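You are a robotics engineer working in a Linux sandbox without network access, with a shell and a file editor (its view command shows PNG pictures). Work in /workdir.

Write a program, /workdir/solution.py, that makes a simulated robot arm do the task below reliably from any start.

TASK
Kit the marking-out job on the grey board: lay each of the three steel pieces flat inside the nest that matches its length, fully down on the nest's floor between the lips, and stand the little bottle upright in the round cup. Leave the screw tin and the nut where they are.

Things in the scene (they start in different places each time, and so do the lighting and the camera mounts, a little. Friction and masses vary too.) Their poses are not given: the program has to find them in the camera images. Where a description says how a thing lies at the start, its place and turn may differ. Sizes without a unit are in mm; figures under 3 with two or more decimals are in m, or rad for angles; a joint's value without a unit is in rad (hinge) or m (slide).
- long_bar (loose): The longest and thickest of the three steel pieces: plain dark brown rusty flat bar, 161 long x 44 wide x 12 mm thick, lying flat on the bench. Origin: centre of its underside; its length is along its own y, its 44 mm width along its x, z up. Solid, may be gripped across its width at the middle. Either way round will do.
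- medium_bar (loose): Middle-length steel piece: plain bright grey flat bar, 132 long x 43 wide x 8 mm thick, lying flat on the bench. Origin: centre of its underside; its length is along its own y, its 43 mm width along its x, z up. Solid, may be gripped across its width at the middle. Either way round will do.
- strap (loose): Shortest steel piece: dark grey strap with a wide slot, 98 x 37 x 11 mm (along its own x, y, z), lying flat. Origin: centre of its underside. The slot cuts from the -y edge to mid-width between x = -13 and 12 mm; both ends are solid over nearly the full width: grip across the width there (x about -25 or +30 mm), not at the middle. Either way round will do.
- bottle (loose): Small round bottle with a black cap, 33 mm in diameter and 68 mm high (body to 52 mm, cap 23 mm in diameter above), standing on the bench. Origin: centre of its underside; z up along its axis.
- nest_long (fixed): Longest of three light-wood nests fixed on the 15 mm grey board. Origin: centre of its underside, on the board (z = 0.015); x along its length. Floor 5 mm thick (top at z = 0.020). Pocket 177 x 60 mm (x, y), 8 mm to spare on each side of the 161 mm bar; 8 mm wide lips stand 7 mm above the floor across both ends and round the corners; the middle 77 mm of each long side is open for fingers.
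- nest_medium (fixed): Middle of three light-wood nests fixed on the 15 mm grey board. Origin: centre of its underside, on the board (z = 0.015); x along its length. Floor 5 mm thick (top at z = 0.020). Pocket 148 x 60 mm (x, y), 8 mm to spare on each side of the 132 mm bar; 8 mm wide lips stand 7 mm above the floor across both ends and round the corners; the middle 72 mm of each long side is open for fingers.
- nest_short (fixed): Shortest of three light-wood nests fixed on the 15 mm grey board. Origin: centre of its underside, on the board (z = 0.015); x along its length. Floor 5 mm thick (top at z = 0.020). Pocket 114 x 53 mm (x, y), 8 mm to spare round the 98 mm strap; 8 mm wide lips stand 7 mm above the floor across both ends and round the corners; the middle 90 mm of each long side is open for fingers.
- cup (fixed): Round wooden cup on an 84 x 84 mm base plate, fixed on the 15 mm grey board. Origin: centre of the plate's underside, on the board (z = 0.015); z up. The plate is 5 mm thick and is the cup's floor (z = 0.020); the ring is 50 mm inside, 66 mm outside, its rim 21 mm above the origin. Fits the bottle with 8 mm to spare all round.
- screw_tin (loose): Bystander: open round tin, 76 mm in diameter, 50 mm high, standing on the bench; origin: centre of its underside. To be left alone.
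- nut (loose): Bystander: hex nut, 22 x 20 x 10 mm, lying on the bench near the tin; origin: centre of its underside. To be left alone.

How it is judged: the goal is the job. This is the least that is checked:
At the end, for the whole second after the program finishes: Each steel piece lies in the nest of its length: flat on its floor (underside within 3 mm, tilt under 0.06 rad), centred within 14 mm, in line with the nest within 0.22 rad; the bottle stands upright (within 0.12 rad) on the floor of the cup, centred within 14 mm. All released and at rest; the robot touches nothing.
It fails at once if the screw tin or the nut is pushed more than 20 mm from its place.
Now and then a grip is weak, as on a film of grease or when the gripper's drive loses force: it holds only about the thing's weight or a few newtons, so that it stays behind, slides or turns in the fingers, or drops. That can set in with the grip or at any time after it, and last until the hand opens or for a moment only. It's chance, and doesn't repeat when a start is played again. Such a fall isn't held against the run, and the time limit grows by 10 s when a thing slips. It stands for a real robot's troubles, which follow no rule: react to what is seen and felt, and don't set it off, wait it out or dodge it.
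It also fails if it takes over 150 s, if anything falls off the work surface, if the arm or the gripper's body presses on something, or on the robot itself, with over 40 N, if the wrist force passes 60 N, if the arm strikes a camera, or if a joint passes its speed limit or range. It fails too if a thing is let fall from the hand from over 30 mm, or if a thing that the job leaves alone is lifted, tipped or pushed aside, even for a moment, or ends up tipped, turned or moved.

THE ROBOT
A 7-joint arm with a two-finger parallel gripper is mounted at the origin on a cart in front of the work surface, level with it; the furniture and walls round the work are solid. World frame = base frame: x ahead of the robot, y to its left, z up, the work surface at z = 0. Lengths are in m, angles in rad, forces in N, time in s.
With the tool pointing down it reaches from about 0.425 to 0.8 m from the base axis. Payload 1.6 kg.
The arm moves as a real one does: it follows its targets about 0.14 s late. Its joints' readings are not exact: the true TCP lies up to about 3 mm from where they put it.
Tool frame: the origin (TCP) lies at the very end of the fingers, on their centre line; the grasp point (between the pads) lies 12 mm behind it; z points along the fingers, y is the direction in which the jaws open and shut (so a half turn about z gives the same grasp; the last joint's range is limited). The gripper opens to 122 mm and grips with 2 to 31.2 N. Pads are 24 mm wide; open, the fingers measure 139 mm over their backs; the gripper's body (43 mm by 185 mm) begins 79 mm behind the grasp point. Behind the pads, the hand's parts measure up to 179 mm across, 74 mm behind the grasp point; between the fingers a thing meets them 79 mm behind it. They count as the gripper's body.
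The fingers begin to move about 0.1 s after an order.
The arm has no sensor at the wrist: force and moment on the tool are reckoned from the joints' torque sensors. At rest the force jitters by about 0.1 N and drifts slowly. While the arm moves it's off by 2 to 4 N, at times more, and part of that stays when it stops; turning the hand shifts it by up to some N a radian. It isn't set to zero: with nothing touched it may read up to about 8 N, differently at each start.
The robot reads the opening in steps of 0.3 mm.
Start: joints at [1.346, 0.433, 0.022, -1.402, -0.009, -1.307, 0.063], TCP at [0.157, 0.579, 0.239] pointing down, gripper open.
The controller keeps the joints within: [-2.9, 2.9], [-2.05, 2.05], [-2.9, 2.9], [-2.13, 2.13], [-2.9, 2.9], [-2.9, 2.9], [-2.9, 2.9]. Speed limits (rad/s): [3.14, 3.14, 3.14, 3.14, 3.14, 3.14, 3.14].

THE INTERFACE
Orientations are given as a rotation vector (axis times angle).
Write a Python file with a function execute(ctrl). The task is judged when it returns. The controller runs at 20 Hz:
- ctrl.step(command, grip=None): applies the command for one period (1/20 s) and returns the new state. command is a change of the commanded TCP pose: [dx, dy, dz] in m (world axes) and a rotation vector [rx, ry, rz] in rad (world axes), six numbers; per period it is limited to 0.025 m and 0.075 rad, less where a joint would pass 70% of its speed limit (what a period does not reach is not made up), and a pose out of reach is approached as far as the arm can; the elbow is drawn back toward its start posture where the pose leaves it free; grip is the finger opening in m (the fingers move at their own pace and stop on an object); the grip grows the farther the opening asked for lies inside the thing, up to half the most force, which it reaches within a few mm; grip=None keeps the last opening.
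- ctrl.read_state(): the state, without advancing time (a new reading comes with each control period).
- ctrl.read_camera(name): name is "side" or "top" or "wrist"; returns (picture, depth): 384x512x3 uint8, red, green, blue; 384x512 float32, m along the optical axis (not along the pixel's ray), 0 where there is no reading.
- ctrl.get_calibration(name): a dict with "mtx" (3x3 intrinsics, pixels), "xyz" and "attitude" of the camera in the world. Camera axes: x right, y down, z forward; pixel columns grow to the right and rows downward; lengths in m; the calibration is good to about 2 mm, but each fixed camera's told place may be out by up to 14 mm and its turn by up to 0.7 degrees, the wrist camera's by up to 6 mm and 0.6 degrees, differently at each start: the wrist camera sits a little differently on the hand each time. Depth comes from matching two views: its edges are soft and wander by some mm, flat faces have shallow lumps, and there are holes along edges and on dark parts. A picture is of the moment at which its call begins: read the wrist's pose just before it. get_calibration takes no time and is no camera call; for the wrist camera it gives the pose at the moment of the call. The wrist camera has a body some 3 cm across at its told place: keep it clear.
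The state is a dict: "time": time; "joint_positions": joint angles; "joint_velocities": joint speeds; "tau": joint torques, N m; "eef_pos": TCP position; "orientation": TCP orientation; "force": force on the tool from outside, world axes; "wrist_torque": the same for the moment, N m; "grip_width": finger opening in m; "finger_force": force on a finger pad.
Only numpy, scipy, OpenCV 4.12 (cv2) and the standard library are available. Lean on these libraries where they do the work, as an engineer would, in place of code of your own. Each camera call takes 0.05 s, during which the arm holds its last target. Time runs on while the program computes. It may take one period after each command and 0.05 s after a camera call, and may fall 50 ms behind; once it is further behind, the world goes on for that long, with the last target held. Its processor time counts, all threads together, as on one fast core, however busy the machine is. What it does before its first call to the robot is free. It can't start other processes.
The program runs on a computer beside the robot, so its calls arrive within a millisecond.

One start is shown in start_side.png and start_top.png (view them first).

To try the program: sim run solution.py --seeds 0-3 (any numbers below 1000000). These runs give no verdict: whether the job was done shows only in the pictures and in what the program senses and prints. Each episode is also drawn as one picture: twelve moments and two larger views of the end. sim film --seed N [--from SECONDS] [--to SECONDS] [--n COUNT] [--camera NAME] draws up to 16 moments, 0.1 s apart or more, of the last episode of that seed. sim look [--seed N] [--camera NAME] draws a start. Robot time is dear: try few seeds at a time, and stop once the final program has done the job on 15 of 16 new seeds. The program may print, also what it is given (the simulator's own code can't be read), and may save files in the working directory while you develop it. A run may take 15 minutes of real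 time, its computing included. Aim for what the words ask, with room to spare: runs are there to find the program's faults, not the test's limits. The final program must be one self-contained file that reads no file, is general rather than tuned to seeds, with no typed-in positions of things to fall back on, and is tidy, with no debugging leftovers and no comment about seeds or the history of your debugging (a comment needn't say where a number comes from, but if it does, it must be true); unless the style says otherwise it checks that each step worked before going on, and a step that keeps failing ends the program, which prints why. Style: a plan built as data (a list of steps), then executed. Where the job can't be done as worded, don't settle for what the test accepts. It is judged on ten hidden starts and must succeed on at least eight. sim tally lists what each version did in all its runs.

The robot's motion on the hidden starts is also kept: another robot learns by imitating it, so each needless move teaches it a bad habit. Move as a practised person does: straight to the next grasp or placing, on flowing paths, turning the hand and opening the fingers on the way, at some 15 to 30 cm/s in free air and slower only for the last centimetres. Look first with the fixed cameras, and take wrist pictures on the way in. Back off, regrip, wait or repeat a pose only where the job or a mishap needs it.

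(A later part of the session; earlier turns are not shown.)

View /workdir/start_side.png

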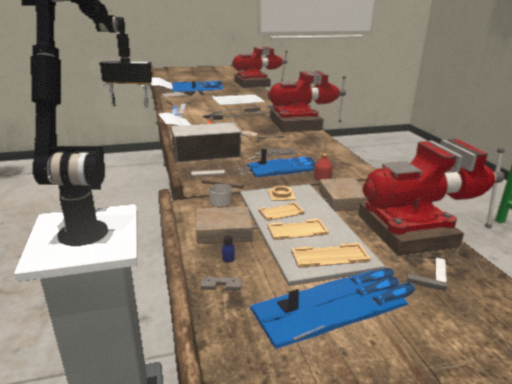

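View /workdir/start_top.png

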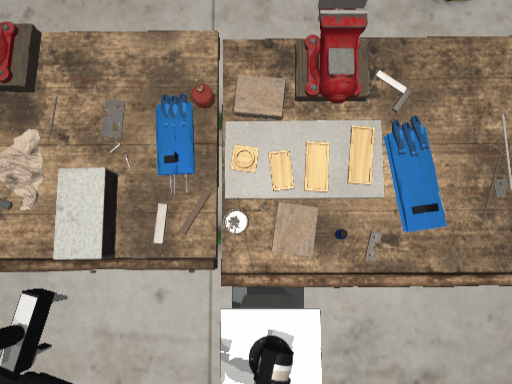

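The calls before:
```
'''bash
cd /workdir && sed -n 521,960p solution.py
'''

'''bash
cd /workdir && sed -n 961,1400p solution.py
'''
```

```text
    ring, solid = distance > 0.004, np.abs(x) > piece.slot / 2
    sides = [ring & (sign * along > size / 2) & (np.abs(across) < other / 2) for sign in (-1, 1)
             for along, across, size, other in ((x, y, piece.length, piece.width), (y, x, piece.width, piece.length))]
    ends = [(distance < -0.002) & (sign * x > piece.length / 2 - 0.012) for sign in (-1, 1)]
    return (np.mean(np.abs(height[(distance < -0.002) & solid]) < 0.0013) > 0.7 and lower[ring].mean() > 0.4
            and all((level | np.isnan(height))[side].mean() < 0.6 for side in sides)
            and all(lower[end].mean() < 0.3 for end in ends))


def search_piece(view, piece):
    """Looks for the piece in any pose: each flat patch of about its size is tried as its top face.

    If it is found on another side than before, the piece's record is turned over."""
    turned = replace(piece)
    turned.turn_over()
    patches = flat_patches(view, 1.6, 0.19) + flat_patches(view, 1.0, 0.38)
    for area, patch in sorted(patches, key=lambda p: np.linalg.norm(p[1].mean(axis=0) - piece.pose[:3, 3])):
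        centre = patch.mean(axis=0)
        plane = fit_plane(patch - centre, (0.003, 0.0015))
        _, (a, b), angle = cv2.minAreaRect(np.ascontiguousarray(patch[:, :2], dtype=np.float32))
        guess = pose_of(centre + (0, 0, plane[2]), np.radians(angle if a > b else angle + 90))
        guess = turned_onto(guess, normal_of(plane))
        for shape in (piece, turned):
            too_large = max(a, b) > shape.length + 0.02 or min(a, b) > shape.width + 0.03
            if too_large or area < 0.12 * shape.length * shape.width:
                continue
            turn = 0.25 if max(a, b) > 2.5 * min(a, b) or shape.on_edge else np.pi / 2
            face = match(view, guess, shape, 0.05, turn, agree=0.55, cell=0.002, step=0.06)
            if face is None:
                continue
            pose = locate_by_face(view, shape, raised(face, -shape.height), 0.006, 0.005, agree=0.5)
            if pose is not None and stands_out(view, raised(pose, shape.height), shape):
                if shape is turned:
                    piece.turn_over()
                return pose
    return None


def navy(picture):
    red, green, blue = cv2.split(cv2.GaussianBlur(picture.astype(np.float32), (0, 0), 0.8))
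    return (blue > 1.4 * green) & (blue > 1.3 * red + 4) & (green < 1.7 * red + 4)


def smeared(depth, limit):
    """Where the depth changes so fast from pixel to pixel that it is not to be trusted."""
    return ~(np.hypot(*np.gradient(depth)) < limit) | np.isnan(depth)


def bottle_points(view):
    """For each dark blue patch of about the bottle's size: its points, and the black points near it."""
    points, blue = view.points(), navy(view.picture)
    good = ~smeared(view.depth, 0.003)
    black = points[good & ~blue & (view.picture.max(axis=2) < 75)]
    for patch in sorted(blobs(blue, 300), key=np.sum, reverse=True)[:5]:
        body = points[patch & good].astype(float)
        if len(body) >= 100:
            middle = np.median(body, axis=0)
            if np.percentile(np.linalg.norm(body - middle, axis=1), 90) < 0.04:
                yield body[::len(body) // 300 + 1], black[np.linalg.norm(black - middle, axis=1) < 0.06]


def search_bottle(view, bottle):
    """Looks for the bottle in any pose: standing, by its cap, or else fallen, by its body."""
    for body, black in bottle_points(view):
        top = black[black[:, 2] > np.percentile(body[:, 2], 95) + 0.008]
        if len(top) > 40:
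            pose = locate_by_face(view, bottle, pose_of(np.median(top, axis=0) - (0, 0, bottle.height)), 0.012, 0.005)
            if pose is not None and tilt_of(pose) < 0.2:
                return stood_up(pose, bottle)
        pose = fit_bottle(view, body, black, bottle, [(np.cos(a), np.sin(a), 0) for a in np.arange(3) * np.pi / 3])
        if pose is not None and pose[2, 2] > -0.5:
            return pose
    return None


def locate_bottle(view, bottle, pose, window):
    """The bottle near the given pose: by its cap if that faces the camera, or else by its body."""
    sight_line = view.camera[:3, 3] - raised(pose, bottle.height)[:3, 3]
    if sight_line @ pose[:3, 2] > 0.6 * np.linalg.norm(sight_line):
        return locate_by_face(view, bottle, pose, 0.012, window, seen=0.4)
    for body, black in bottle_points(view):
        found = fit_bottle(view, body, black, bottle, [pose[:3, 2]])
        if found is not None and found[:3, 2] @ pose[:3, 2] > 0.5:
            return found
    return None


def stood_up(pose, bottle):
    """The upright pose with the same cap; a cap is too small to show a slight tilt truly."""
    return raised(upright(raised(pose, bottle.height)), -bottle.height)


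def fit_bottle(view, body, black, bottle, axes):
    """Fits a cylinder to the body's points from each trial axis; the black points tell where the cap is."""
    def distance(p, cloud, length, radius):
        axis = p[3:] / np.linalg.norm(p[3:])
        along = (cloud - p[:3]) @ axis
        out = np.linalg.norm(cloud - p[:3] - along[:, None] * axis, axis=1)
        return np.maximum(out - radius, np.abs(along) - length / 2)

    radius, middle, eye = bottle.width / 2, np.median(body, axis=0), view.camera[:3, 3]
    middle += 0.6 * radius * (middle - eye) / np.linalg.norm(middle - eye)
    fit = min((least_squares(distance, np.r_[middle, axis], args=(body, BODY_HEIGHT, radius),
                             loss="soft_l1", f_scale=0.001, x_scale=[0.01] * 3 + [0.5] * 3, max_nfev=20)
               for axis in axes), key=lambda f: f.cost)
    centre, axis = fit.x[:3], fit.x[3:] / np.linalg.norm(fit.x[3:])

    def cap_points(direction):
        cap = np.r_[centre + direction * bottle.height / 2, direction]
        return np.sum(np.abs(distance(cap, black, bottle.height - BODY_HEIGHT, CAP / 2)) < 0.003)

    axis = max(axis, -axis, key=cap_points)
    if np.median(np.abs(fit.fun)) > 0.002 or cap_points(axis) < 30:
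        return None
    shoulder = centre + axis * np.percentile((body - centre) @ axis, 98)
    return turned_onto(pose_of(shoulder - BODY_HEIGHT * axis), axis)


def surroundings(view, frame):
    """Points in the given frame, without the fingers and the smear of false depth round them."""
    own = view.points(view.hand, stride=2)
    fingers = (own[..., 2] > -0.003) & (np.abs(own[..., 0]) < 0.025) & (np.abs(own[..., 1]) < 0.08)
    points = view.points(frame, stride=2)
    points[cv2.dilate(fingers.astype(np.uint8), disc(5)) > 0] = np.nan
    return points


def free_opening(view, hand, thing):
    """How far the fingers may open and still come straight down round the thing without meeting anything."""
    points = surroundings(view, hand)
    own = (np.abs(points[..., 1]) < thing.width / 2 + 0.003) & (points[..., 2] > 0)
    halo = (cv2.dilate(own.astype(np.uint8), disc(3)) > 0) & smeared(view.depth[::2, ::2], 0.004)
    points = points[~halo & (np.abs(points[..., 1]) > thing.width / 2 + 0.005) & (np.abs(points[..., 1]) < 0.06)]
    swept = np.zeros(len(points), bool)
    for rise in np.arange(0, 0.07, 0.01):
        x, _, z = (points - rise * hand[2, :3]).T
        swept |= (np.abs(x) < PAD_HALF + 0.003) & (z > 0.002) & (z < 0.07)
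    taper = 0.08 * np.clip(points[swept, 2] - 0.02, 0, 0.05)
    gaps = np.sort(np.abs(points[swept, 1]) - taper)
    return 2 * (gaps[6] - FINGER - 0.002) if len(gaps) > 6 else np.inf


def way_out(view, thing):
    """How far a piece must be drawn along its length to come out from under anything above it."""
    points = surroundings(view, thing.pose)
    above = points[(box(points[..., 0], points[..., 1], thing.length, thing.width) < 0.003)
                   & (points[..., 2] > thing.height + 0.012) & (points[..., 2] < 0.04)]
    above = above[np.abs(above[:, 0]) > 0.015]
    if len(above) < 15:
        return np.zeros(3)
    side = np.sign(np.median(above[:, 0]))
    return -side * (thing.length / 2 - np.percentile(side * above[:, 0], 5) + 0.008) * thing.pose[:3, 0]


# ---------------------------------------------------------------- the arm
#
# The hand's frame is the tool frame turned over, so that its z points up, away from the
# fingertips.  A "state" is that frame as six numbers: x, y, z, yaw, pitch, roll.

TURN_OVER = np.diag([1.0, -1.0, -1.0, 1.0])
HEIGHT = np.array([0, 0, 1.0, 0, 0, 0])


def state_of(hand):
    """Yaw is taken near the arm's own heading, so that turns stay within the last joint's range."""
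    yaw, pitch, roll = Rotation.from_matrix(hand[:3, :3]).as_euler("ZYX")
    heading = np.arctan2(hand[1, 3], hand[0, 3])
    return np.r_[hand[:3, 3], heading + wrap(yaw - heading), pitch, roll]


def span(change):
    """The size of a change of state, a turn counted as the distance it takes as long to travel."""
    return max(np.linalg.norm(change[:3]), np.linalg.norm(change[3:] * (0.24, 0.4, 0.4)))


def strain(hand):
    """Zero for a pose that the arm takes with ease; grows toward its limits."""
    shoulder, upper, fore, tool = 0.204, 0.492, 0.405, 0.306
    wrist = hand[:3, 3] + tool * hand[:3, 2] - (0, 0, shoulder)
    cosine = (wrist @ wrist - upper ** 2 - fore ** 2) / (2 * upper * fore)
    elbow = np.arccos(np.clip(cosine, -1, 1))
    lean = np.arctan2(np.hypot(*wrist[:2]), wrist[2]) - np.arctan2(fore * np.sin(elbow), upper + fore * np.cos(elbow))
    forearm = pose_of(yaw=np.arctan2(wrist[1], wrist[0]), pitch=lean + elbow)
    fifth, sixth, last = Rotation.from_matrix((forearm.T @ hand @ np.diag([-1, 1, -1, 1]))[:3, :3]).as_euler("ZYZ")
    return sum(max(excess, 0) for excess in (
        5 * (elbow - 2.10), 0.5 - elbow, abs(fifth) - 1.4, 0.55 - sixth, sixth - 1.7, 3 * (abs(last) - 2.5)))


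def hand_points(opening):
    """Points on the fingers (the first twelve), the gripper's body, the camera and the wrist."""
    fingers = [(x, side * (opening / 2 + out), z) for x in (-PAD_HALF, PAD_HALF) for side in (-1, 1)
               for out, z in ((0, 0), (FINGER, 0), (0.02, 0.055))]
    body = [(x, y, 0.086) for x in (-0.022, 0.022) for y in np.linspace(-0.093, 0.093, 11)]
    camera = [(0.079 + x, 0.017 + y, 0.133) for x in (-0.018, 0.018) for y in (-0.018, 0.018)]
    wrist = [(radius * np.cos(a), radius * np.sin(a), z) for a in np.arange(8) * np.pi / 4
             for radius, z in ((0.045, 0.16), (0.05, 0.22), (0.08, 0.28), (0.08, 0.34))]
    return np.array(fingers + body + camera + wrist)


def outline_points(thing):
    count = int(thing.length / 0.02) + 2
    return np.array([(x, y, 0) for x in np.linspace(-thing.length / 2, thing.length / 2, count)
                     for y in (-thing.width / 2, thing.width / 2)])


def progress(length, speed, start=0.45, stop=0.5):
    """The share of a stroke done in each period: smooth ramps of the given durations, steady between."""
    duration = length / speed + (start + stop) / 2
    squeeze = min(np.sqrt(length / speed / ((start + stop) / 2)), 1.0)
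    if squeeze < 1:
        squeeze = max(squeeze, 0.35)
        duration = squeeze * (start + stop)
    count = int(np.ceil(duration / DT))
    t = (np.arange(count) + 0.5) * duration / count
    ramp = np.minimum(np.minimum(t / start, (duration - t) / stop) / squeeze, 1)
    speeds = np.sin(np.pi / 2 * ramp) ** 1.5
    return speeds / speeds.sum()


def stroke(change, speed, **ramps):
    return np.outer(progress(span(change), speed, **ramps), change)


def overlay(first, second, delay=0):
    """Two runs of steps added together, the second starting `delay` periods later."""
    total = np.zeros((max(len(first), delay + len(second)), 6))
    total[:len(first)] += first
    total[delay:delay + len(second)] += second
    return total


class Arm:
    """Plays a queue of small steps.  Strokes are laid over one another, so the motion flows."""

    def __init__(self, ctrl):
        self.ctrl = ctrl
        self.reading = ctrl.read_state()
        self.target = np.r_[START_TARGET, state_of(self.hand)[3], 0, 0]
        self.sent = self.target.copy()
        self.queue = np.zeros((0, 6))
        self.opening = self.width
        self.mount_error = np.zeros(3)
        view = self.picture()
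        self.mount_error = wrist_mount_error(view, view.hand)

    @property
    def hand(self):
        return pose_from_rotvec(self.reading["eef_pos"], self.reading["orientation"]) @ TURN_OVER

    @property
    def width(self):
        return self.reading["grip_width"]

    @property
    def goal(self):
        return self.target + self.queue.sum(axis=0)

    def add(self, steps, delay=0):
        self.queue = overlay(self.queue, steps, delay)

    def advance(self):
        if len(self.queue):
            self.target, self.queue = self.target + self.queue[0], self.queue[1:]

    def tick(self, lead=0.0):
        self.advance()
        change = self.target + lead * self.queue[:1].sum(axis=0) - self.sent
        change /= max(1.0, np.linalg.norm(change[:3]) / 0.0245, np.linalg.norm(change[3:]) / 0.07)
        before, after = Rotation.from_euler("ZYX", [self.sent[3:], self.sent[3:] + change[3:]])
        self.sent = self.sent + change
        self.reading = self.ctrl.step(np.r_[change[:3], (after * before.inv()).as_rotvec()], self.opening)

    def brake(self):
        """Replaces whatever is queued by a short stop."""
        self.queue = np.outer([0.8, 0.55, 0.3, 0.1], self.queue[:1].sum(axis=0))

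    def yield_to_contact(self):
        """Stops, and lets the target fall back to where the hand is."""
        self.queue = np.zeros((0, 6))
        self.target = self.target + HEIGHT * (self.hand[2, 3] - self.target[2])

    def resync(self):
        """At rest in free air: makes up for any motion that the controller had to leave out."""
        error = state_of(self.hand) - self.sent
        error[3] = wrap(error[3])
        if span(error) > 0.01:
            self.sent += error

    def picture(self):
        self.reading = self.ctrl.read_state()
        calibration, hand = self.ctrl.get_calibration("wrist"), self.hand
        camera = pose_from_rotvec(calibration["xyz"] - hand[:3, :3] @ self.mount_error, calibration["attitude"])
        return View(*self.ctrl.read_camera("wrist"), calibration["mtx"], camera, hand)

    def look(self):
        """A wrist picture on the move; the period it takes is spread over the steps either side."""
        self.tick(lead=0.5)
        view = self.picture()
        self.advance()
        return view


class Touch:
    """Notices a force from the given direction, over and above what the arm read at first."""

    LIMIT = 10.0                        # N

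    def __init__(self, arm, direction=(0, 0, 1)):
        self.arm, self.direction, self.first, self.met = arm, direction, [], False

    def felt(self):
        force = self.arm.reading["force"] @ self.direction
        if len(self.first) < 6:
            self.first.append(force)
        self.met = self.met or force - np.median(self.first) > self.LIMIT
        return self.met


# ---------------------------------------------------------------- the steps of the job

Step = namedtuple("Step", "action thing")


class Mishap(Exception):
    """A step went wrong in a way that finding the thing again and redoing it may mend."""


class Job:
    SPEED, LIFT_SPEED, LOWER_SPEED = 0.26, 0.20, 0.18
    HOVER, CLEARANCE = 0.065, 0.018     # height over a goal in transit, and the margin over obstacles
    TIP_GAP = 0.002                     # fingertips above the surface that a piece lies on
    SPARE = 0.028                       # how much wider than a thing the fingers open

    def __init__(self, ctrl):
        self.things = make_things()
        *pieces, self.bottle = self.things
        self.survey = survey = Survey(ctrl)
        self.arm = Arm(ctrl)
        survey.find_nests([thing.nest for thing in self.things])
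        self.bottle.pose = survey.find_bottle()
        tin = survey.find_low_things(pieces)
        self.obstacles = Obstacles(survey.cloud, self.arm.hand[:2, 3], tin, self.bottle)
        self.seen = {}                  # what the wrist camera has located: how far off the survey was
        self.disturbed = set()          # things that may no longer lie flat on the bench
        self.load = self.held = None    # the thing in the hand, and its pose in the hand's frame
        self.grip_width = 0.0

    # ------------------------------------------------------------ choosing poses

    def intrusion(self, hand, opening):
        """How deep the hand, fingers aside, would reach into the surroundings."""
        points = hand_points(opening)
        points = apply(hand, points[points[:, 2] > 0.06])
        leaning = tilt_of(hand) > 0.45
        ground = self.obstacles.height(points[:, :2], wide=bool(leaning), bottle=False)
        return max(0.0, np.max(ground + (0.025 if leaning else 0.003) - points[:, 2]))

    def cost(self, hand, opening):
        turn = np.abs(state_of(hand)[3:] - self.arm.goal[3:]).sum()
        return 300 * self.intrusion(hand, opening) + 5 * strain(hand) + 0.2 * turn

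    def off_line(self, hand):
        """The cost of turning the hand away from the nests' common direction, to which it must return."""
        common = np.mean([yaw_of(thing.nest.pose) for thing in self.things if not thing.round])
        return 0.3 * abs(wrap(yaw_of(hand) - common))

    def grasps(self, thing):
        """The hand's possible poses in the thing's frame."""
        # Close to the base the hand may lean, fingers inward, to stay within the arm's reach.
        leans = (0, 0.1, -0.1) if np.linalg.norm(thing.pose[:2, 3]) < REACH[0] + 0.025 else (0,)
        if not thing.round:
            offsets, heights = thing.grip_offsets, (self.TIP_GAP,)
            if thing in self.disturbed:
                # It may have come to rest against something, so more grips are offered.
                offsets = offsets if thing.slot else (0.0, -0.02, 0.02)
                heights = np.arange(self.TIP_GAP, thing.height - 0.003, 0.0025)
            if thing.on_edge:
                heights = (thing.height - 0.008,)
            return [pose_of((offset, 0, height + PAD_HALF * abs(lean)), yaw, lean)
                    for offset in offsets for height in heights for yaw in (0, np.pi) for lean in leans]
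        if tilt_of(thing.pose) < 0.2:
            return [pose_of((0, 0, 0.025), yaw, lean) for yaw in np.arange(18) * np.pi / 9 for lean in leans]
        # A fallen bottle is taken with the hand leaning over its cap, and stood up by leaning the other way.
        axis, grasps = thing.pose[:3, 2], []
        centre = apply(thing.pose, np.array([0, 0, 0.038]))
        for share, side in itertools.product((0.35, 0.5, 0.65), (1, -1)):
            lean = share * tilt_of(thing.pose)
            hand = pose_of(centre, np.arctan2(side * axis[1], side * axis[0]), side * lean)
            hand = raised(hand, -0.009)
            grasps.append(np.linalg.inv(thing.pose) @ hand)
        return grasps

    def placings(self, thing, held):
        """The hand's possible poses in the nest's frame."""
        yaws = np.arange(18) * np.pi / 9 if thing.round else (0, np.pi)
        # A piece on edge is stood to one side, from where it can fall flat into the middle.
        aside = min(thing.height + thing.width, thing.nest.width - thing.width - 0.008) / 2 if thing.on_edge else 0
        return [pose_of(yaw=yaw) @ pose_of((0, aside, 0)) @ np.linalg.inv(held) for yaw in yaws]

    def best_grasp(self, thing, view=None):
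        opening = thing.width + self.SPARE

        def cost(grasp):
            hand = thing.pose @ grasp
            total = self.cost(hand, opening) + (4 * tilt_of(grasp) if tilt_of(grasp) < 0.12 else 0)
            if not thing.round:
                # Best is a low grip near the middle, with most of the piece ahead of the pads, in the camera's view.
                total += 100 * grasp[2, 3] + (0 if thing.slot else 20 * abs(grasp[0, 3]))
                total += 0.3 * (np.linalg.inv(grasp)[0, 3] < 0) + self.off_line(hand)
            if not thing.round or tilt_of(thing.pose) > 0.2:
                at_nest = [thing.nest.pose @ p for p in self.placings(thing, np.linalg.inv(grasp))]
                total += min(5 * strain(p) + (300 * self.intrusion(p, opening) if thing.round else 0) for p in at_nest)
            if view is not None:
                total += 200 * max(0.0, thing.width + 0.008 - free_opening(view, hand, thing))
            elif thing.round:
                total += 20 * self.obstacles.height(apply(hand, hand_points(opening)[:12])[:, :2], bottle=False).max()
            return total

        return min(self.grasps(thing), key=cost)

    def hemmed_in(self, thing):
        """Whether something tall stands where the gripper's body would be."""
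        return not thing.round and self.intrusion(thing.pose @ self.best_grasp(thing), thing.width) > 0

    # ------------------------------------------------------------ moving

    def body_points(self):
        points = hand_points(max(self.arm.opening, self.arm.width))
        return np.vstack([points, apply(self.held, outline_points(self.load))]) if self.load else points

    def least_heights(self, states):
        """For each state, the lowest the hand may be."""
        points = np.einsum("nij,pj->npi", Rotation.from_euler("ZYX", states[:, 3:]).as_matrix(), self.body_points())
        ground = self.obstacles.height(points[..., :2] + states[:, None, :2], bottle=self.load is not self.bottle)
        return (ground - points[..., 2]).max(axis=1) + self.CLEARANCE

    def add_when_clear(self, steps, ends, earliest=0):
        """Queues the steps as early as keeps the hand clear, except straight above the given end states."""
        arm = self.arm
        for delay in range(max(earliest, 0), len(arm.queue) + 1):
```

```text
            states = arm.target + np.cumsum(overlay(arm.queue, steps, delay), axis=0)
            off = np.min([np.linalg.norm((states - end) * (1, 1, 0, 0.08, 0.08, 0.08), axis=1) for end in ends], axis=0)
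            moving = states[delay:][off[delay:] > 0.004]
            if not len(moving) or np.all(moving[:, 2] >= self.least_heights(moving) - 0.002):
                break
        arm.add(steps, delay)

    def ground_track(self, start, goal):
        """Level steps to above the goal: straight, or bowed to stay in reach and keep a load off the tin."""
        change = (goal - start) * (1 - HEIGHT)
        u = np.linspace(0, 1, 40)[:, None]
        outward = (start + goal)[:2] / np.linalg.norm((start + goal)[:2])
        tin = self.obstacles.tin + self.obstacles.shift
        outline = apply(self.held, outline_points(self.load))[:, :2] @ (1, 1j) if self.load else None

        def curve(corner, bow):
            control = start + corner * change + bow * np.r_[outward, 0, 0, 0, 0]
            return (1 - u) ** 2 * start + 2 * u * (1 - u) * control + u ** 2 * (start + change)

        def cost(track):
            xy = track[:, :2] @ (1, 1j)
            room = np.abs(xy) - REACH[0]
            if self.load:
                to_tin = np.abs(xy[:, None] + np.exp(1j * track[:, 3:4]) * outline - tin @ (1, 1j)).min(axis=1)
                room = np.minimum(room, to_tin - TIN_RADIUS - 0.012)
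            return max(0.0, min(room[0], room[-1], 0.0) - room.min()) + 0.4 * np.abs(np.diff(xy)).sum()

        bowed = [curve(corner, bow) for corner in (0.15, 0.3, 0.5) for bow in np.arange(0.025, 0.26, 0.025)]
        track = min([curve(0.5, 0.0)] + bowed, key=cost)
        along = np.r_[0, np.cumsum([span(step) + 1e-9 for step in np.diff(track, axis=0)])]
        done = np.r_[0, np.cumsum(progress(along[-1], self.SPEED, stop=0.7))] * along[-1]
        return np.diff(np.array([np.interp(done, along, column) for column in track.T]).T, axis=0)

    def travel(self, goal, hover):
        """Queues the way to a point `hover` above the goal: up, across and down to it as one curve."""
        arm = self.arm
        start = arm.goal
        track = self.ground_track(start, goal)
        least = self.least_heights(start + np.cumsum(track, axis=0))
        arrival = max(goal[2] + hover, least[-1])
        peak = max(start[2], arrival, least.max(), self.HOVER)
        arm.add(stroke(HEIGHT * (peak - start[2]), self.LIFT_SPEED, start=0.35, stop=0.6), max(len(arm.queue) - 5, 0))
        self.add_when_clear(track, (arm.target, start, goal))
        if peak > arrival + 0.001:
            blocked = np.flatnonzero(least > arrival)
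            seconds = DT * (len(track) - (blocked[-1] if len(blocked) else 0))
            steps = stroke(HEIGHT * (arrival - peak), min((peak - arrival) / max(seconds - 0.3, 0.1), self.LOWER_SPEED))
            self.add_when_clear(steps, (start, goal), earliest=len(arm.queue) - len(steps))

    def tick(self):
        self.arm.tick()
        if self.load and self.arm.width < 0.006:
            raise Mishap("it slipped from the fingers")
        if self.load and self.arm.width > self.grip_width - 0.003:
            self.load.pose = self.arm.hand @ self.held

    def wait(self, seconds):
        for _ in range(round(seconds / DT)):
            self.tick()

    def run(self, left=0):
        while len(self.arm.queue) > left:
            self.tick()

    def lower_to(self, goal):
        """Queues what is left of the way to the goal: across first, down as soon as that is clear."""
        arm = self.arm
        arm.add(stroke((goal - arm.goal) * (1 - HEIGHT), 0.12, start=0.4, stop=0.4))
        self.add_when_clear(stroke(goal - arm.goal, self.LOWER_SPEED, start=0.35, stop=0.7), (goal,))

    def look_again(self, aim):
        for _ in range(3):
            self.wait(0.15)
            hand = aim(self.arm.look())
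            if hand is not None:
                return hand
        raise Mishap("the wrist camera does not show it where expected")

    def approach(self, rough, aim, opening):
        """Brings the hand to the pose that `aim` reads from two wrist pictures taken on the way in.

        The fingers go to the opening on the way.  Returns how far above the pose the hand came to rest."""
        arm = self.arm
        goal, clear_height = state_of(rough), min(arm.target[2] + 0.04, 0.085)
        self.travel(goal, self.HOVER)
        while span((arm.goal - arm.target) * (1 - HEIGHT)) > 0.05 or abs(arm.target[2] - arm.goal[2]) > 0.05:
            if arm.target[2] > clear_height:
                arm.opening = opening
            self.tick()
        arm.opening = opening

        # Once a sighting has corrected the survey, the descent may start on the survey's word.
        hand = aim(arm.look())
        if hand is None and not self.seen:
            hand = self.look_again(aim)
        sighted = hand is not None
        goal = state_of(hand) if sighted else goal
        self.lower_to(goal)
        touch = Touch(arm)
        while arm.target[2] - goal[2] > 0.045 and not touch.felt():
            self.tick()

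        hand = None if touch.felt() else aim(arm.look())
        if hand is None and not (sighted or self.load or touch.felt()):
            arm.brake()
            hand = self.look_again(aim)
        if hand is not None:
            goal = state_of(hand)
            if span(goal - arm.goal) > 0.008:
                arm.brake()
                self.lower_to(goal)
            else:
                arm.add(stroke(goal - arm.goal, 0.03, start=0.4, stop=0.4))
        return self.land(goal, touch)

    def land(self, goal, touch):
        """Finishes a descent, making up the millimetres by which friction in the joints leaves the hand short."""
        arm = self.arm
        while len(arm.queue) and not touch.felt():
            self.tick()
        for period in range(12):
            if touch.felt():
                arm.yield_to_contact()
                break
            self.tick()
            error = np.r_[goal[:3] - arm.hand[:3, 3], 0, 0, 0]
            if error[2] > -0.0015 and np.linalg.norm(error[:2]) < 0.003:
                break
            if period > 0:
                arm.add(0.2 * error[None])
        return max(arm.hand[2, 3] - goal[2], 0.0)

    # ------------------------------------------------------------ sightings

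    def update(self, part, pose):
        """Records a wrist sighting, and shifts all that is still unseen by the survey's error so far."""
        if part not in self.seen and part not in self.disturbed:
            self.seen[part] = pose[:2, 3] - part.pose[:2, 3] + self.obstacles.shift
            shift = np.mean(list(self.seen.values()), axis=0)
            for other in self.things + [thing.nest for thing in self.things]:
                if other not in self.seen and other not in self.disturbed:
                    other.pose[:2, 3] += shift - self.obstacles.shift
            self.obstacles.shift = shift
        part.pose = pose

    @staticmethod
    def as_gripped(thing, pose):
        """The pose without slight tilts, and without the sideways tilt of a piece, which the pads undo."""
        if thing.round:
            return stood_up(pose, thing) if tilt_of(pose) < 0.2 else pose
        pitch = -np.arcsin(pose[2, 0])
        middle = raised(pose, thing.height / 2)[:3, 3]
        return raised(pose_of(middle, yaw_of(pose), pitch if abs(pitch) > 0.025 else 0.0), -thing.height / 2)

    def sight(self, view, thing):
        """Updates the thing's pose from the picture; False if it is not to be seen there."""
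        if thing not in self.disturbed:
            pose = locate_on_bench(view, thing, 0.018 if thing in self.seen else 0.032)
        elif thing.round and tilt_of(thing.pose) > 0.2:
            pose = thing.pose
        else:
            # Where this fails, the search that found it a moment ago still holds.
            pose = locate_by_face(view, thing, thing.pose, 0.012, 0.005)
            pose = thing.pose if pose is None else self.as_gripped(thing, pose)
        if pose is not None:
            self.update(thing, pose)
        return pose is not None

    def sight_nest(self, view, nest):
        pose = locate_nest(view, nest, 0.008 if nest in self.seen else 0.025)
        if pose is not None:
            self.update(nest, pose)

    # ------------------------------------------------------------ steps

    def push_clear(self, piece):
        """Slides a piece sideways, away from something tall, with the hand edge-on to that."""
        arm, opening = self.arm, 0.06

        def clear_after(side):
            for distance in np.arange(0.005, 0.08, 0.005):
                hand = piece.pose @ pose_of((0, side * distance, 0)) @ grasp
                if self.intrusion(hand, piece.width) == 0:
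                    return distance + 0.01
            return np.inf

        grasp = self.best_grasp(piece)
        side = min((-1, 1), key=clear_after)
        distance, gap = clear_after(side), 0.005
        if np.isinf(distance):
            raise Failure(f"there is no room for the hand at the {piece.name}")
        behind = -side * (piece.width / 2 + PAD_HALF + gap)
        push = min((pose_of((0, behind, self.TIP_GAP + 0.001 + PAD_HALF * np.sin(lean)), side * np.pi / 2, lean)
                    for lean in (0.2, 0.4)), key=lambda p: self.cost(piece.pose @ p, opening))

        def aim(view):
            return piece.pose @ push if self.sight(view, piece) else None

        if self.approach(piece.pose @ push, aim, opening) > 0.003:
            raise Mishap("the hand met something on the way down")
        direction = side * piece.pose[:3, 1]
        arm.add(stroke(np.r_[direction * (distance + gap), 0, 0, 0], 0.08))
        touch = Touch(arm, -direction)
        while len(arm.queue):
            self.tick()
            if touch.felt():
                raise Mishap("it does not slide")
        piece.pose[:3, 3] += direction * distance
        arm.add(stroke(np.r_[-0.004 * direction, 0, 0, 0], 0.05))

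    def pick(self, thing):
        arm = self.arm
        grasp = self.best_grasp(thing, thing.last_view)
        if thing.last_view is not None:
            hand, tin = thing.pose @ grasp, self.obstacles.tin + self.obstacles.shift
            by_tin = np.linalg.norm(hand[:2, 3] - tin) < TIN_RADIUS + thing.width
            if by_tin and free_opening(thing.last_view, hand, thing) < thing.width - 0.004:
                raise Failure(f"the {thing.name} lies against the screw tin, with no room for a finger")
        slide = np.zeros(3)

        def aim(view):
            nonlocal slide
            if not self.sight(view, thing):
                return None
            hand = thing.pose @ grasp
            arm.opening = np.clip(free_opening(view, hand, thing), thing.width + 0.005, arm.opening)
            if not thing.round and thing not in self.disturbed:
                slide = max(slide, way_out(view, thing), key=np.linalg.norm)
            return hand

        if self.approach(thing.pose @ grasp, aim, thing.width + self.SPARE) > 0.003:
            raise Mishap("the hand met something on the way down")
        arm.opening = 0.0
        for period in range(20):
            before = arm.width
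            self.tick()
            if arm.reading["finger_force"] > 8 or (period > 3 and arm.width == before):
                break
        if not thing.round and arm.width > 0.006 and abs(arm.width - thing.height) < abs(arm.width - thing.width):
            # A piece that was lying aslant has been squeezed onto its other side.
            thing.pose = raised(thing.pose, (thing.height - thing.width) / 2)
            thing.turn_over()
        if abs(arm.width - thing.width) > 0.005:
            raise Mishap(f"the fingers closed to {arm.width * 1000:.0f} mm")
        self.load, self.grip_width = thing, arm.width
        self.held = np.linalg.inv(arm.hand) @ thing.pose
        self.held[1, 3] = 0.0
        self.disturbed.add(thing)
        if slide.any():
            arm.add(stroke(HEIGHT * 0.007, 0.05))
            arm.add(stroke(np.r_[slide, 0, 0, 0], 0.15), delay=2)

    def place(self, thing):
        arm, nest = self.arm, thing.nest
        placings = self.placings(thing, self.held)
        choice = np.argmin([self.cost(nest.pose @ p, thing.width) + self.off_line(nest.pose @ p) for p in placings])

        def hand_at_nest():
            # The hand levels a piece that has swung in the fingers only so far; the floor does the rest.
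            swing = 0.0 if thing.round else np.arctan2(self.held[0, 2], self.held[2, 2])
            held = pose_of(pitch=np.clip(swing, -0.45, 0.45) - swing) @ self.held
            hand = nest.pose @ self.placings(thing, held)[choice]
            tips = apply(hand, hand_points(thing.width)[:12])[:, 2].min()
            floor = nest.pose[2, 3] + (nest.rim + 0.002 if thing.round else 0.0005)
            hand[2, 3] += max(floor - tips, 0.0)
            return hand

        def aim(view):
            self.sight_nest(view, nest)
            if thing.round and arm.width < CAP + 0.003 < self.grip_width:
                # The bottle has slid down and is now held by its cap.
                self.grip_width = arm.width
                self.held[:3, 3] = (0, 0, 0.008) - self.held[:3, 2] * (BODY_HEIGHT + thing.height) / 2
            held = locate_in_hand(view, thing, self.held)
            if held is not None:
                self.held = held
            return hand_at_nest() if nest in self.seen else None

        for _ in range(2):
            short = self.approach(hand_at_nest(), aim, 0.0)
            if short < 0.0035:
                break
            print(f"place {thing.name}: it did not go fully down")
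        if thing.round and short > nest.rim + 0.006:
            raise Failure(f"the {thing.name} cannot be lowered far enough to let go of it")
        self.load, arm.opening = None, thing.width + self.SPARE
        for _ in range(20):
            self.tick()
            if arm.width > self.grip_width + 0.003:
                return
        raise Failure("the fingers do not open")

    def tip_over(self, piece):
        """With one pad, topples a piece that stands on edge at the side of its nest."""
        if not piece.on_edge:
            return
        arm, nest = self.arm, piece.nest
        toward = nest.pose[:3, 1] * np.sign(nest.pose[:3, 1] @ (nest.pose - piece.pose)[:3, 3])
        arm.opening = piece.width + 0.03
        arm.add(stroke(HEIGHT * 0.001, 0.05))
        arm.add(stroke(np.r_[toward * (0.015 + piece.width + 0.008), 0, 0, 0] + HEIGHT * 0.006, 0.05), delay=2)
        self.run()
        arm.opening = 0.07
        self.wait(0.3)
        piece.turn_over()
        piece.pose[:3, 3] += toward * (piece.width + piece.height) / 2

    def check(self, thing):
        """Confirms, as the fingers part, that the thing lies in its nest."""
        view = self.arm.look()
        self.sight_nest(view, thing.nest)
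        if thing.round:
            pose = locate_bottle(view, thing, upright(thing.pose), 0.006)
            pose = pose if pose is None else self.as_gripped(thing, pose)
        else:
            pose = locate_by_face(view, thing, upright(thing.pose), 0.012, 0.006, seen=0.35)
        if pose is not None:
            thing.pose = pose
        if pose is None or not self.seated(thing, pose):
            raise Mishap("it is not seen to lie properly in its nest")

    def withdraw(self, _):
        self.arm.add(stroke(HEIGHT * max(0.13 - self.arm.goal[2], 0), self.LIFT_SPEED))
        self.run()

    @staticmethod
    def seated(thing, pose):
        relative = np.linalg.inv(thing.nest.pose) @ pose
        x, y, z = np.abs(relative[:3, 3])
        if thing.round:
            return np.hypot(x, y) < 0.011 and z < 0.003 and tilt_of(relative) < 0.1
        pitch, roll = np.abs(relative[2, :2])
        return (not thing.on_edge and x < 0.009 and y < 0.009 and z < 0.0022 and pitch < 0.025 and roll < 0.08
                and abs(wrap(yaw_of(relative), np.pi)) < 0.05)

    # ------------------------------------------------------------ after a mishap

    def viewpoints(self, thing):
        """Places from which to look for a lost thing, nearest first."""
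        centre = thing.pose[:2, 3]
        yield centre, 0.18 if thing.round else 0.11
        if thing.round:
            spot = self.survey.new_blue_spot(self.arm.ctrl.read_camera("top")[0])
            if spot is not None:
                yield spot + self.obstacles.shift, 0.16
        for offset in ((0, 0), (0, 0.2), (-0.15, 0), (0, -0.2), (0.15, 0), (0, 0.35), (0, -0.35)):
            yield centre + offset, 0.2

    def find(self, thing):
        """Looks for a thing that is not where it should be; returns whether it lies in its nest."""
        arm = self.arm
        search = search_bottle if thing.round else search_piece
        self.disturbed.add(thing)
        for xy, z in self.viewpoints(thing):
            xy = xy * np.clip(np.linalg.norm(xy), REACH[0] + 0.02, REACH[1] - 0.06) / np.linalg.norm(xy)
            self.travel(state_of(pose_of((*xy, z), arm.goal[3])), hover=0.0)
            while len(arm.queue) and arm.target[2] < 0.085:
                self.tick()
            arm.opening = 0.1
            self.run()
            self.wait(0.15)
            view = arm.look()
            arm.resync()
            pose = search(view, thing)
            # A bottle may still be rolling.
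            for _ in range(15 if thing.round else 0):
                if pose is None or np.linalg.norm(pose[:3, 3] - thing.pose[:3, 3]) < 0.002:
                    break
                self.wait(0.1)
                thing.pose, view = pose, arm.look()
                pose = search(view, thing)
            if pose is not None:
                self.sight_nest(view, thing.nest)
                thing.pose, thing.last_view = self.as_gripped(thing, pose), view
                return self.seated(thing, pose)
        raise Failure(f"the {thing.name} is nowhere to be seen")

    def view_nest(self, thing):
        """Locates a nest beforehand, for a hold in which the wrist camera will not see it."""
        self.travel(state_of(pose_of(thing.nest.pose[:3, 3])), hover=0.08)
        self.run(left=6)
        self.sight_nest(self.arm.look(), thing.nest)

    def recheck(self, thing):
        """Has another look at a finished thing that a falling one may have struck."""
        self.travel(state_of(pose_of(thing.nest.pose[:3, 3], self.arm.goal[3])), hover=0.09)
        self.run(left=4)
        self.check(thing)

    # ------------------------------------------------------------ the plan

    def steps_for(self, thing):
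        fallen = thing.round and tilt_of(thing.pose) > 0.2
        actions = [(self.view_nest, fallen and thing.nest not in self.seen), (self.push_clear, self.hemmed_in(thing)),
                   (self.pick, True), (self.place, True), (self.tip_over, thing.on_edge), (self.check, True)]
        return [Step(action, thing) for action, needed in actions if needed]

    def plan(self):
        """All the steps, in the order that makes the way shortest; pieces to be pushed clear come last."""
        late = [thing for thing in self.things if self.hemmed_in(thing)]

        def way(order):
            stops = [self.arm.goal[:2]] + [part.pose[:2, 3] for thing in order for part in (thing, thing.nest)]
            return np.linalg.norm(np.diff(stops, axis=0), axis=1).sum()

        early = itertools.permutations(thing for thing in self.things if thing not in late)
        order = min((list(order) + late for order in early), key=way)
        return [step for thing in order for step in self.steps_for(thing)] + [Step(self.withdraw, None)]

    def let_go(self, thing):
        """After a mishap: stops, and frees the fingers if they have closed round something where it lies."""
        arm = self.arm
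        arm.brake()
        self.load = None
        if arm.opening < arm.width:
            arm.opening = thing.width + self.SPARE
        if 0.006 < arm.width < arm.opening - 0.01:
            self.wait(0.25)

    def undisturbed(self, other, fallen):
        """Whether the other thing is well away from the fallen one, or seen to lie as before."""
        if np.linalg.norm(other.pose[:2, 3] - fallen.pose[:2, 3]) > 0.13:
            return True
        return locate_by_face(fallen.last_view, other, other.pose, 0.004, 0.004) is not None

    def carry_out(self, steps):
        mishaps = dict.fromkeys(self.things, 0)
        while steps:
            action, thing = steps.pop(0)
            try:
                action(thing)
            except Mishap as mishap:
                print(f"{action.__name__} {thing.name}: {mishap}")
                mishaps[thing] += 1
                if mishaps[thing] > 4:
                    raise Failure(f"the {thing.name} keeps going wrong: {mishap}") from None
                self.let_go(thing)
                redo = [] if self.find(thing) else self.steps_for(thing)
                steps = [step for step in steps if step.thing is not thing]
                struck = [other for other in self.things if other is not thing
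```

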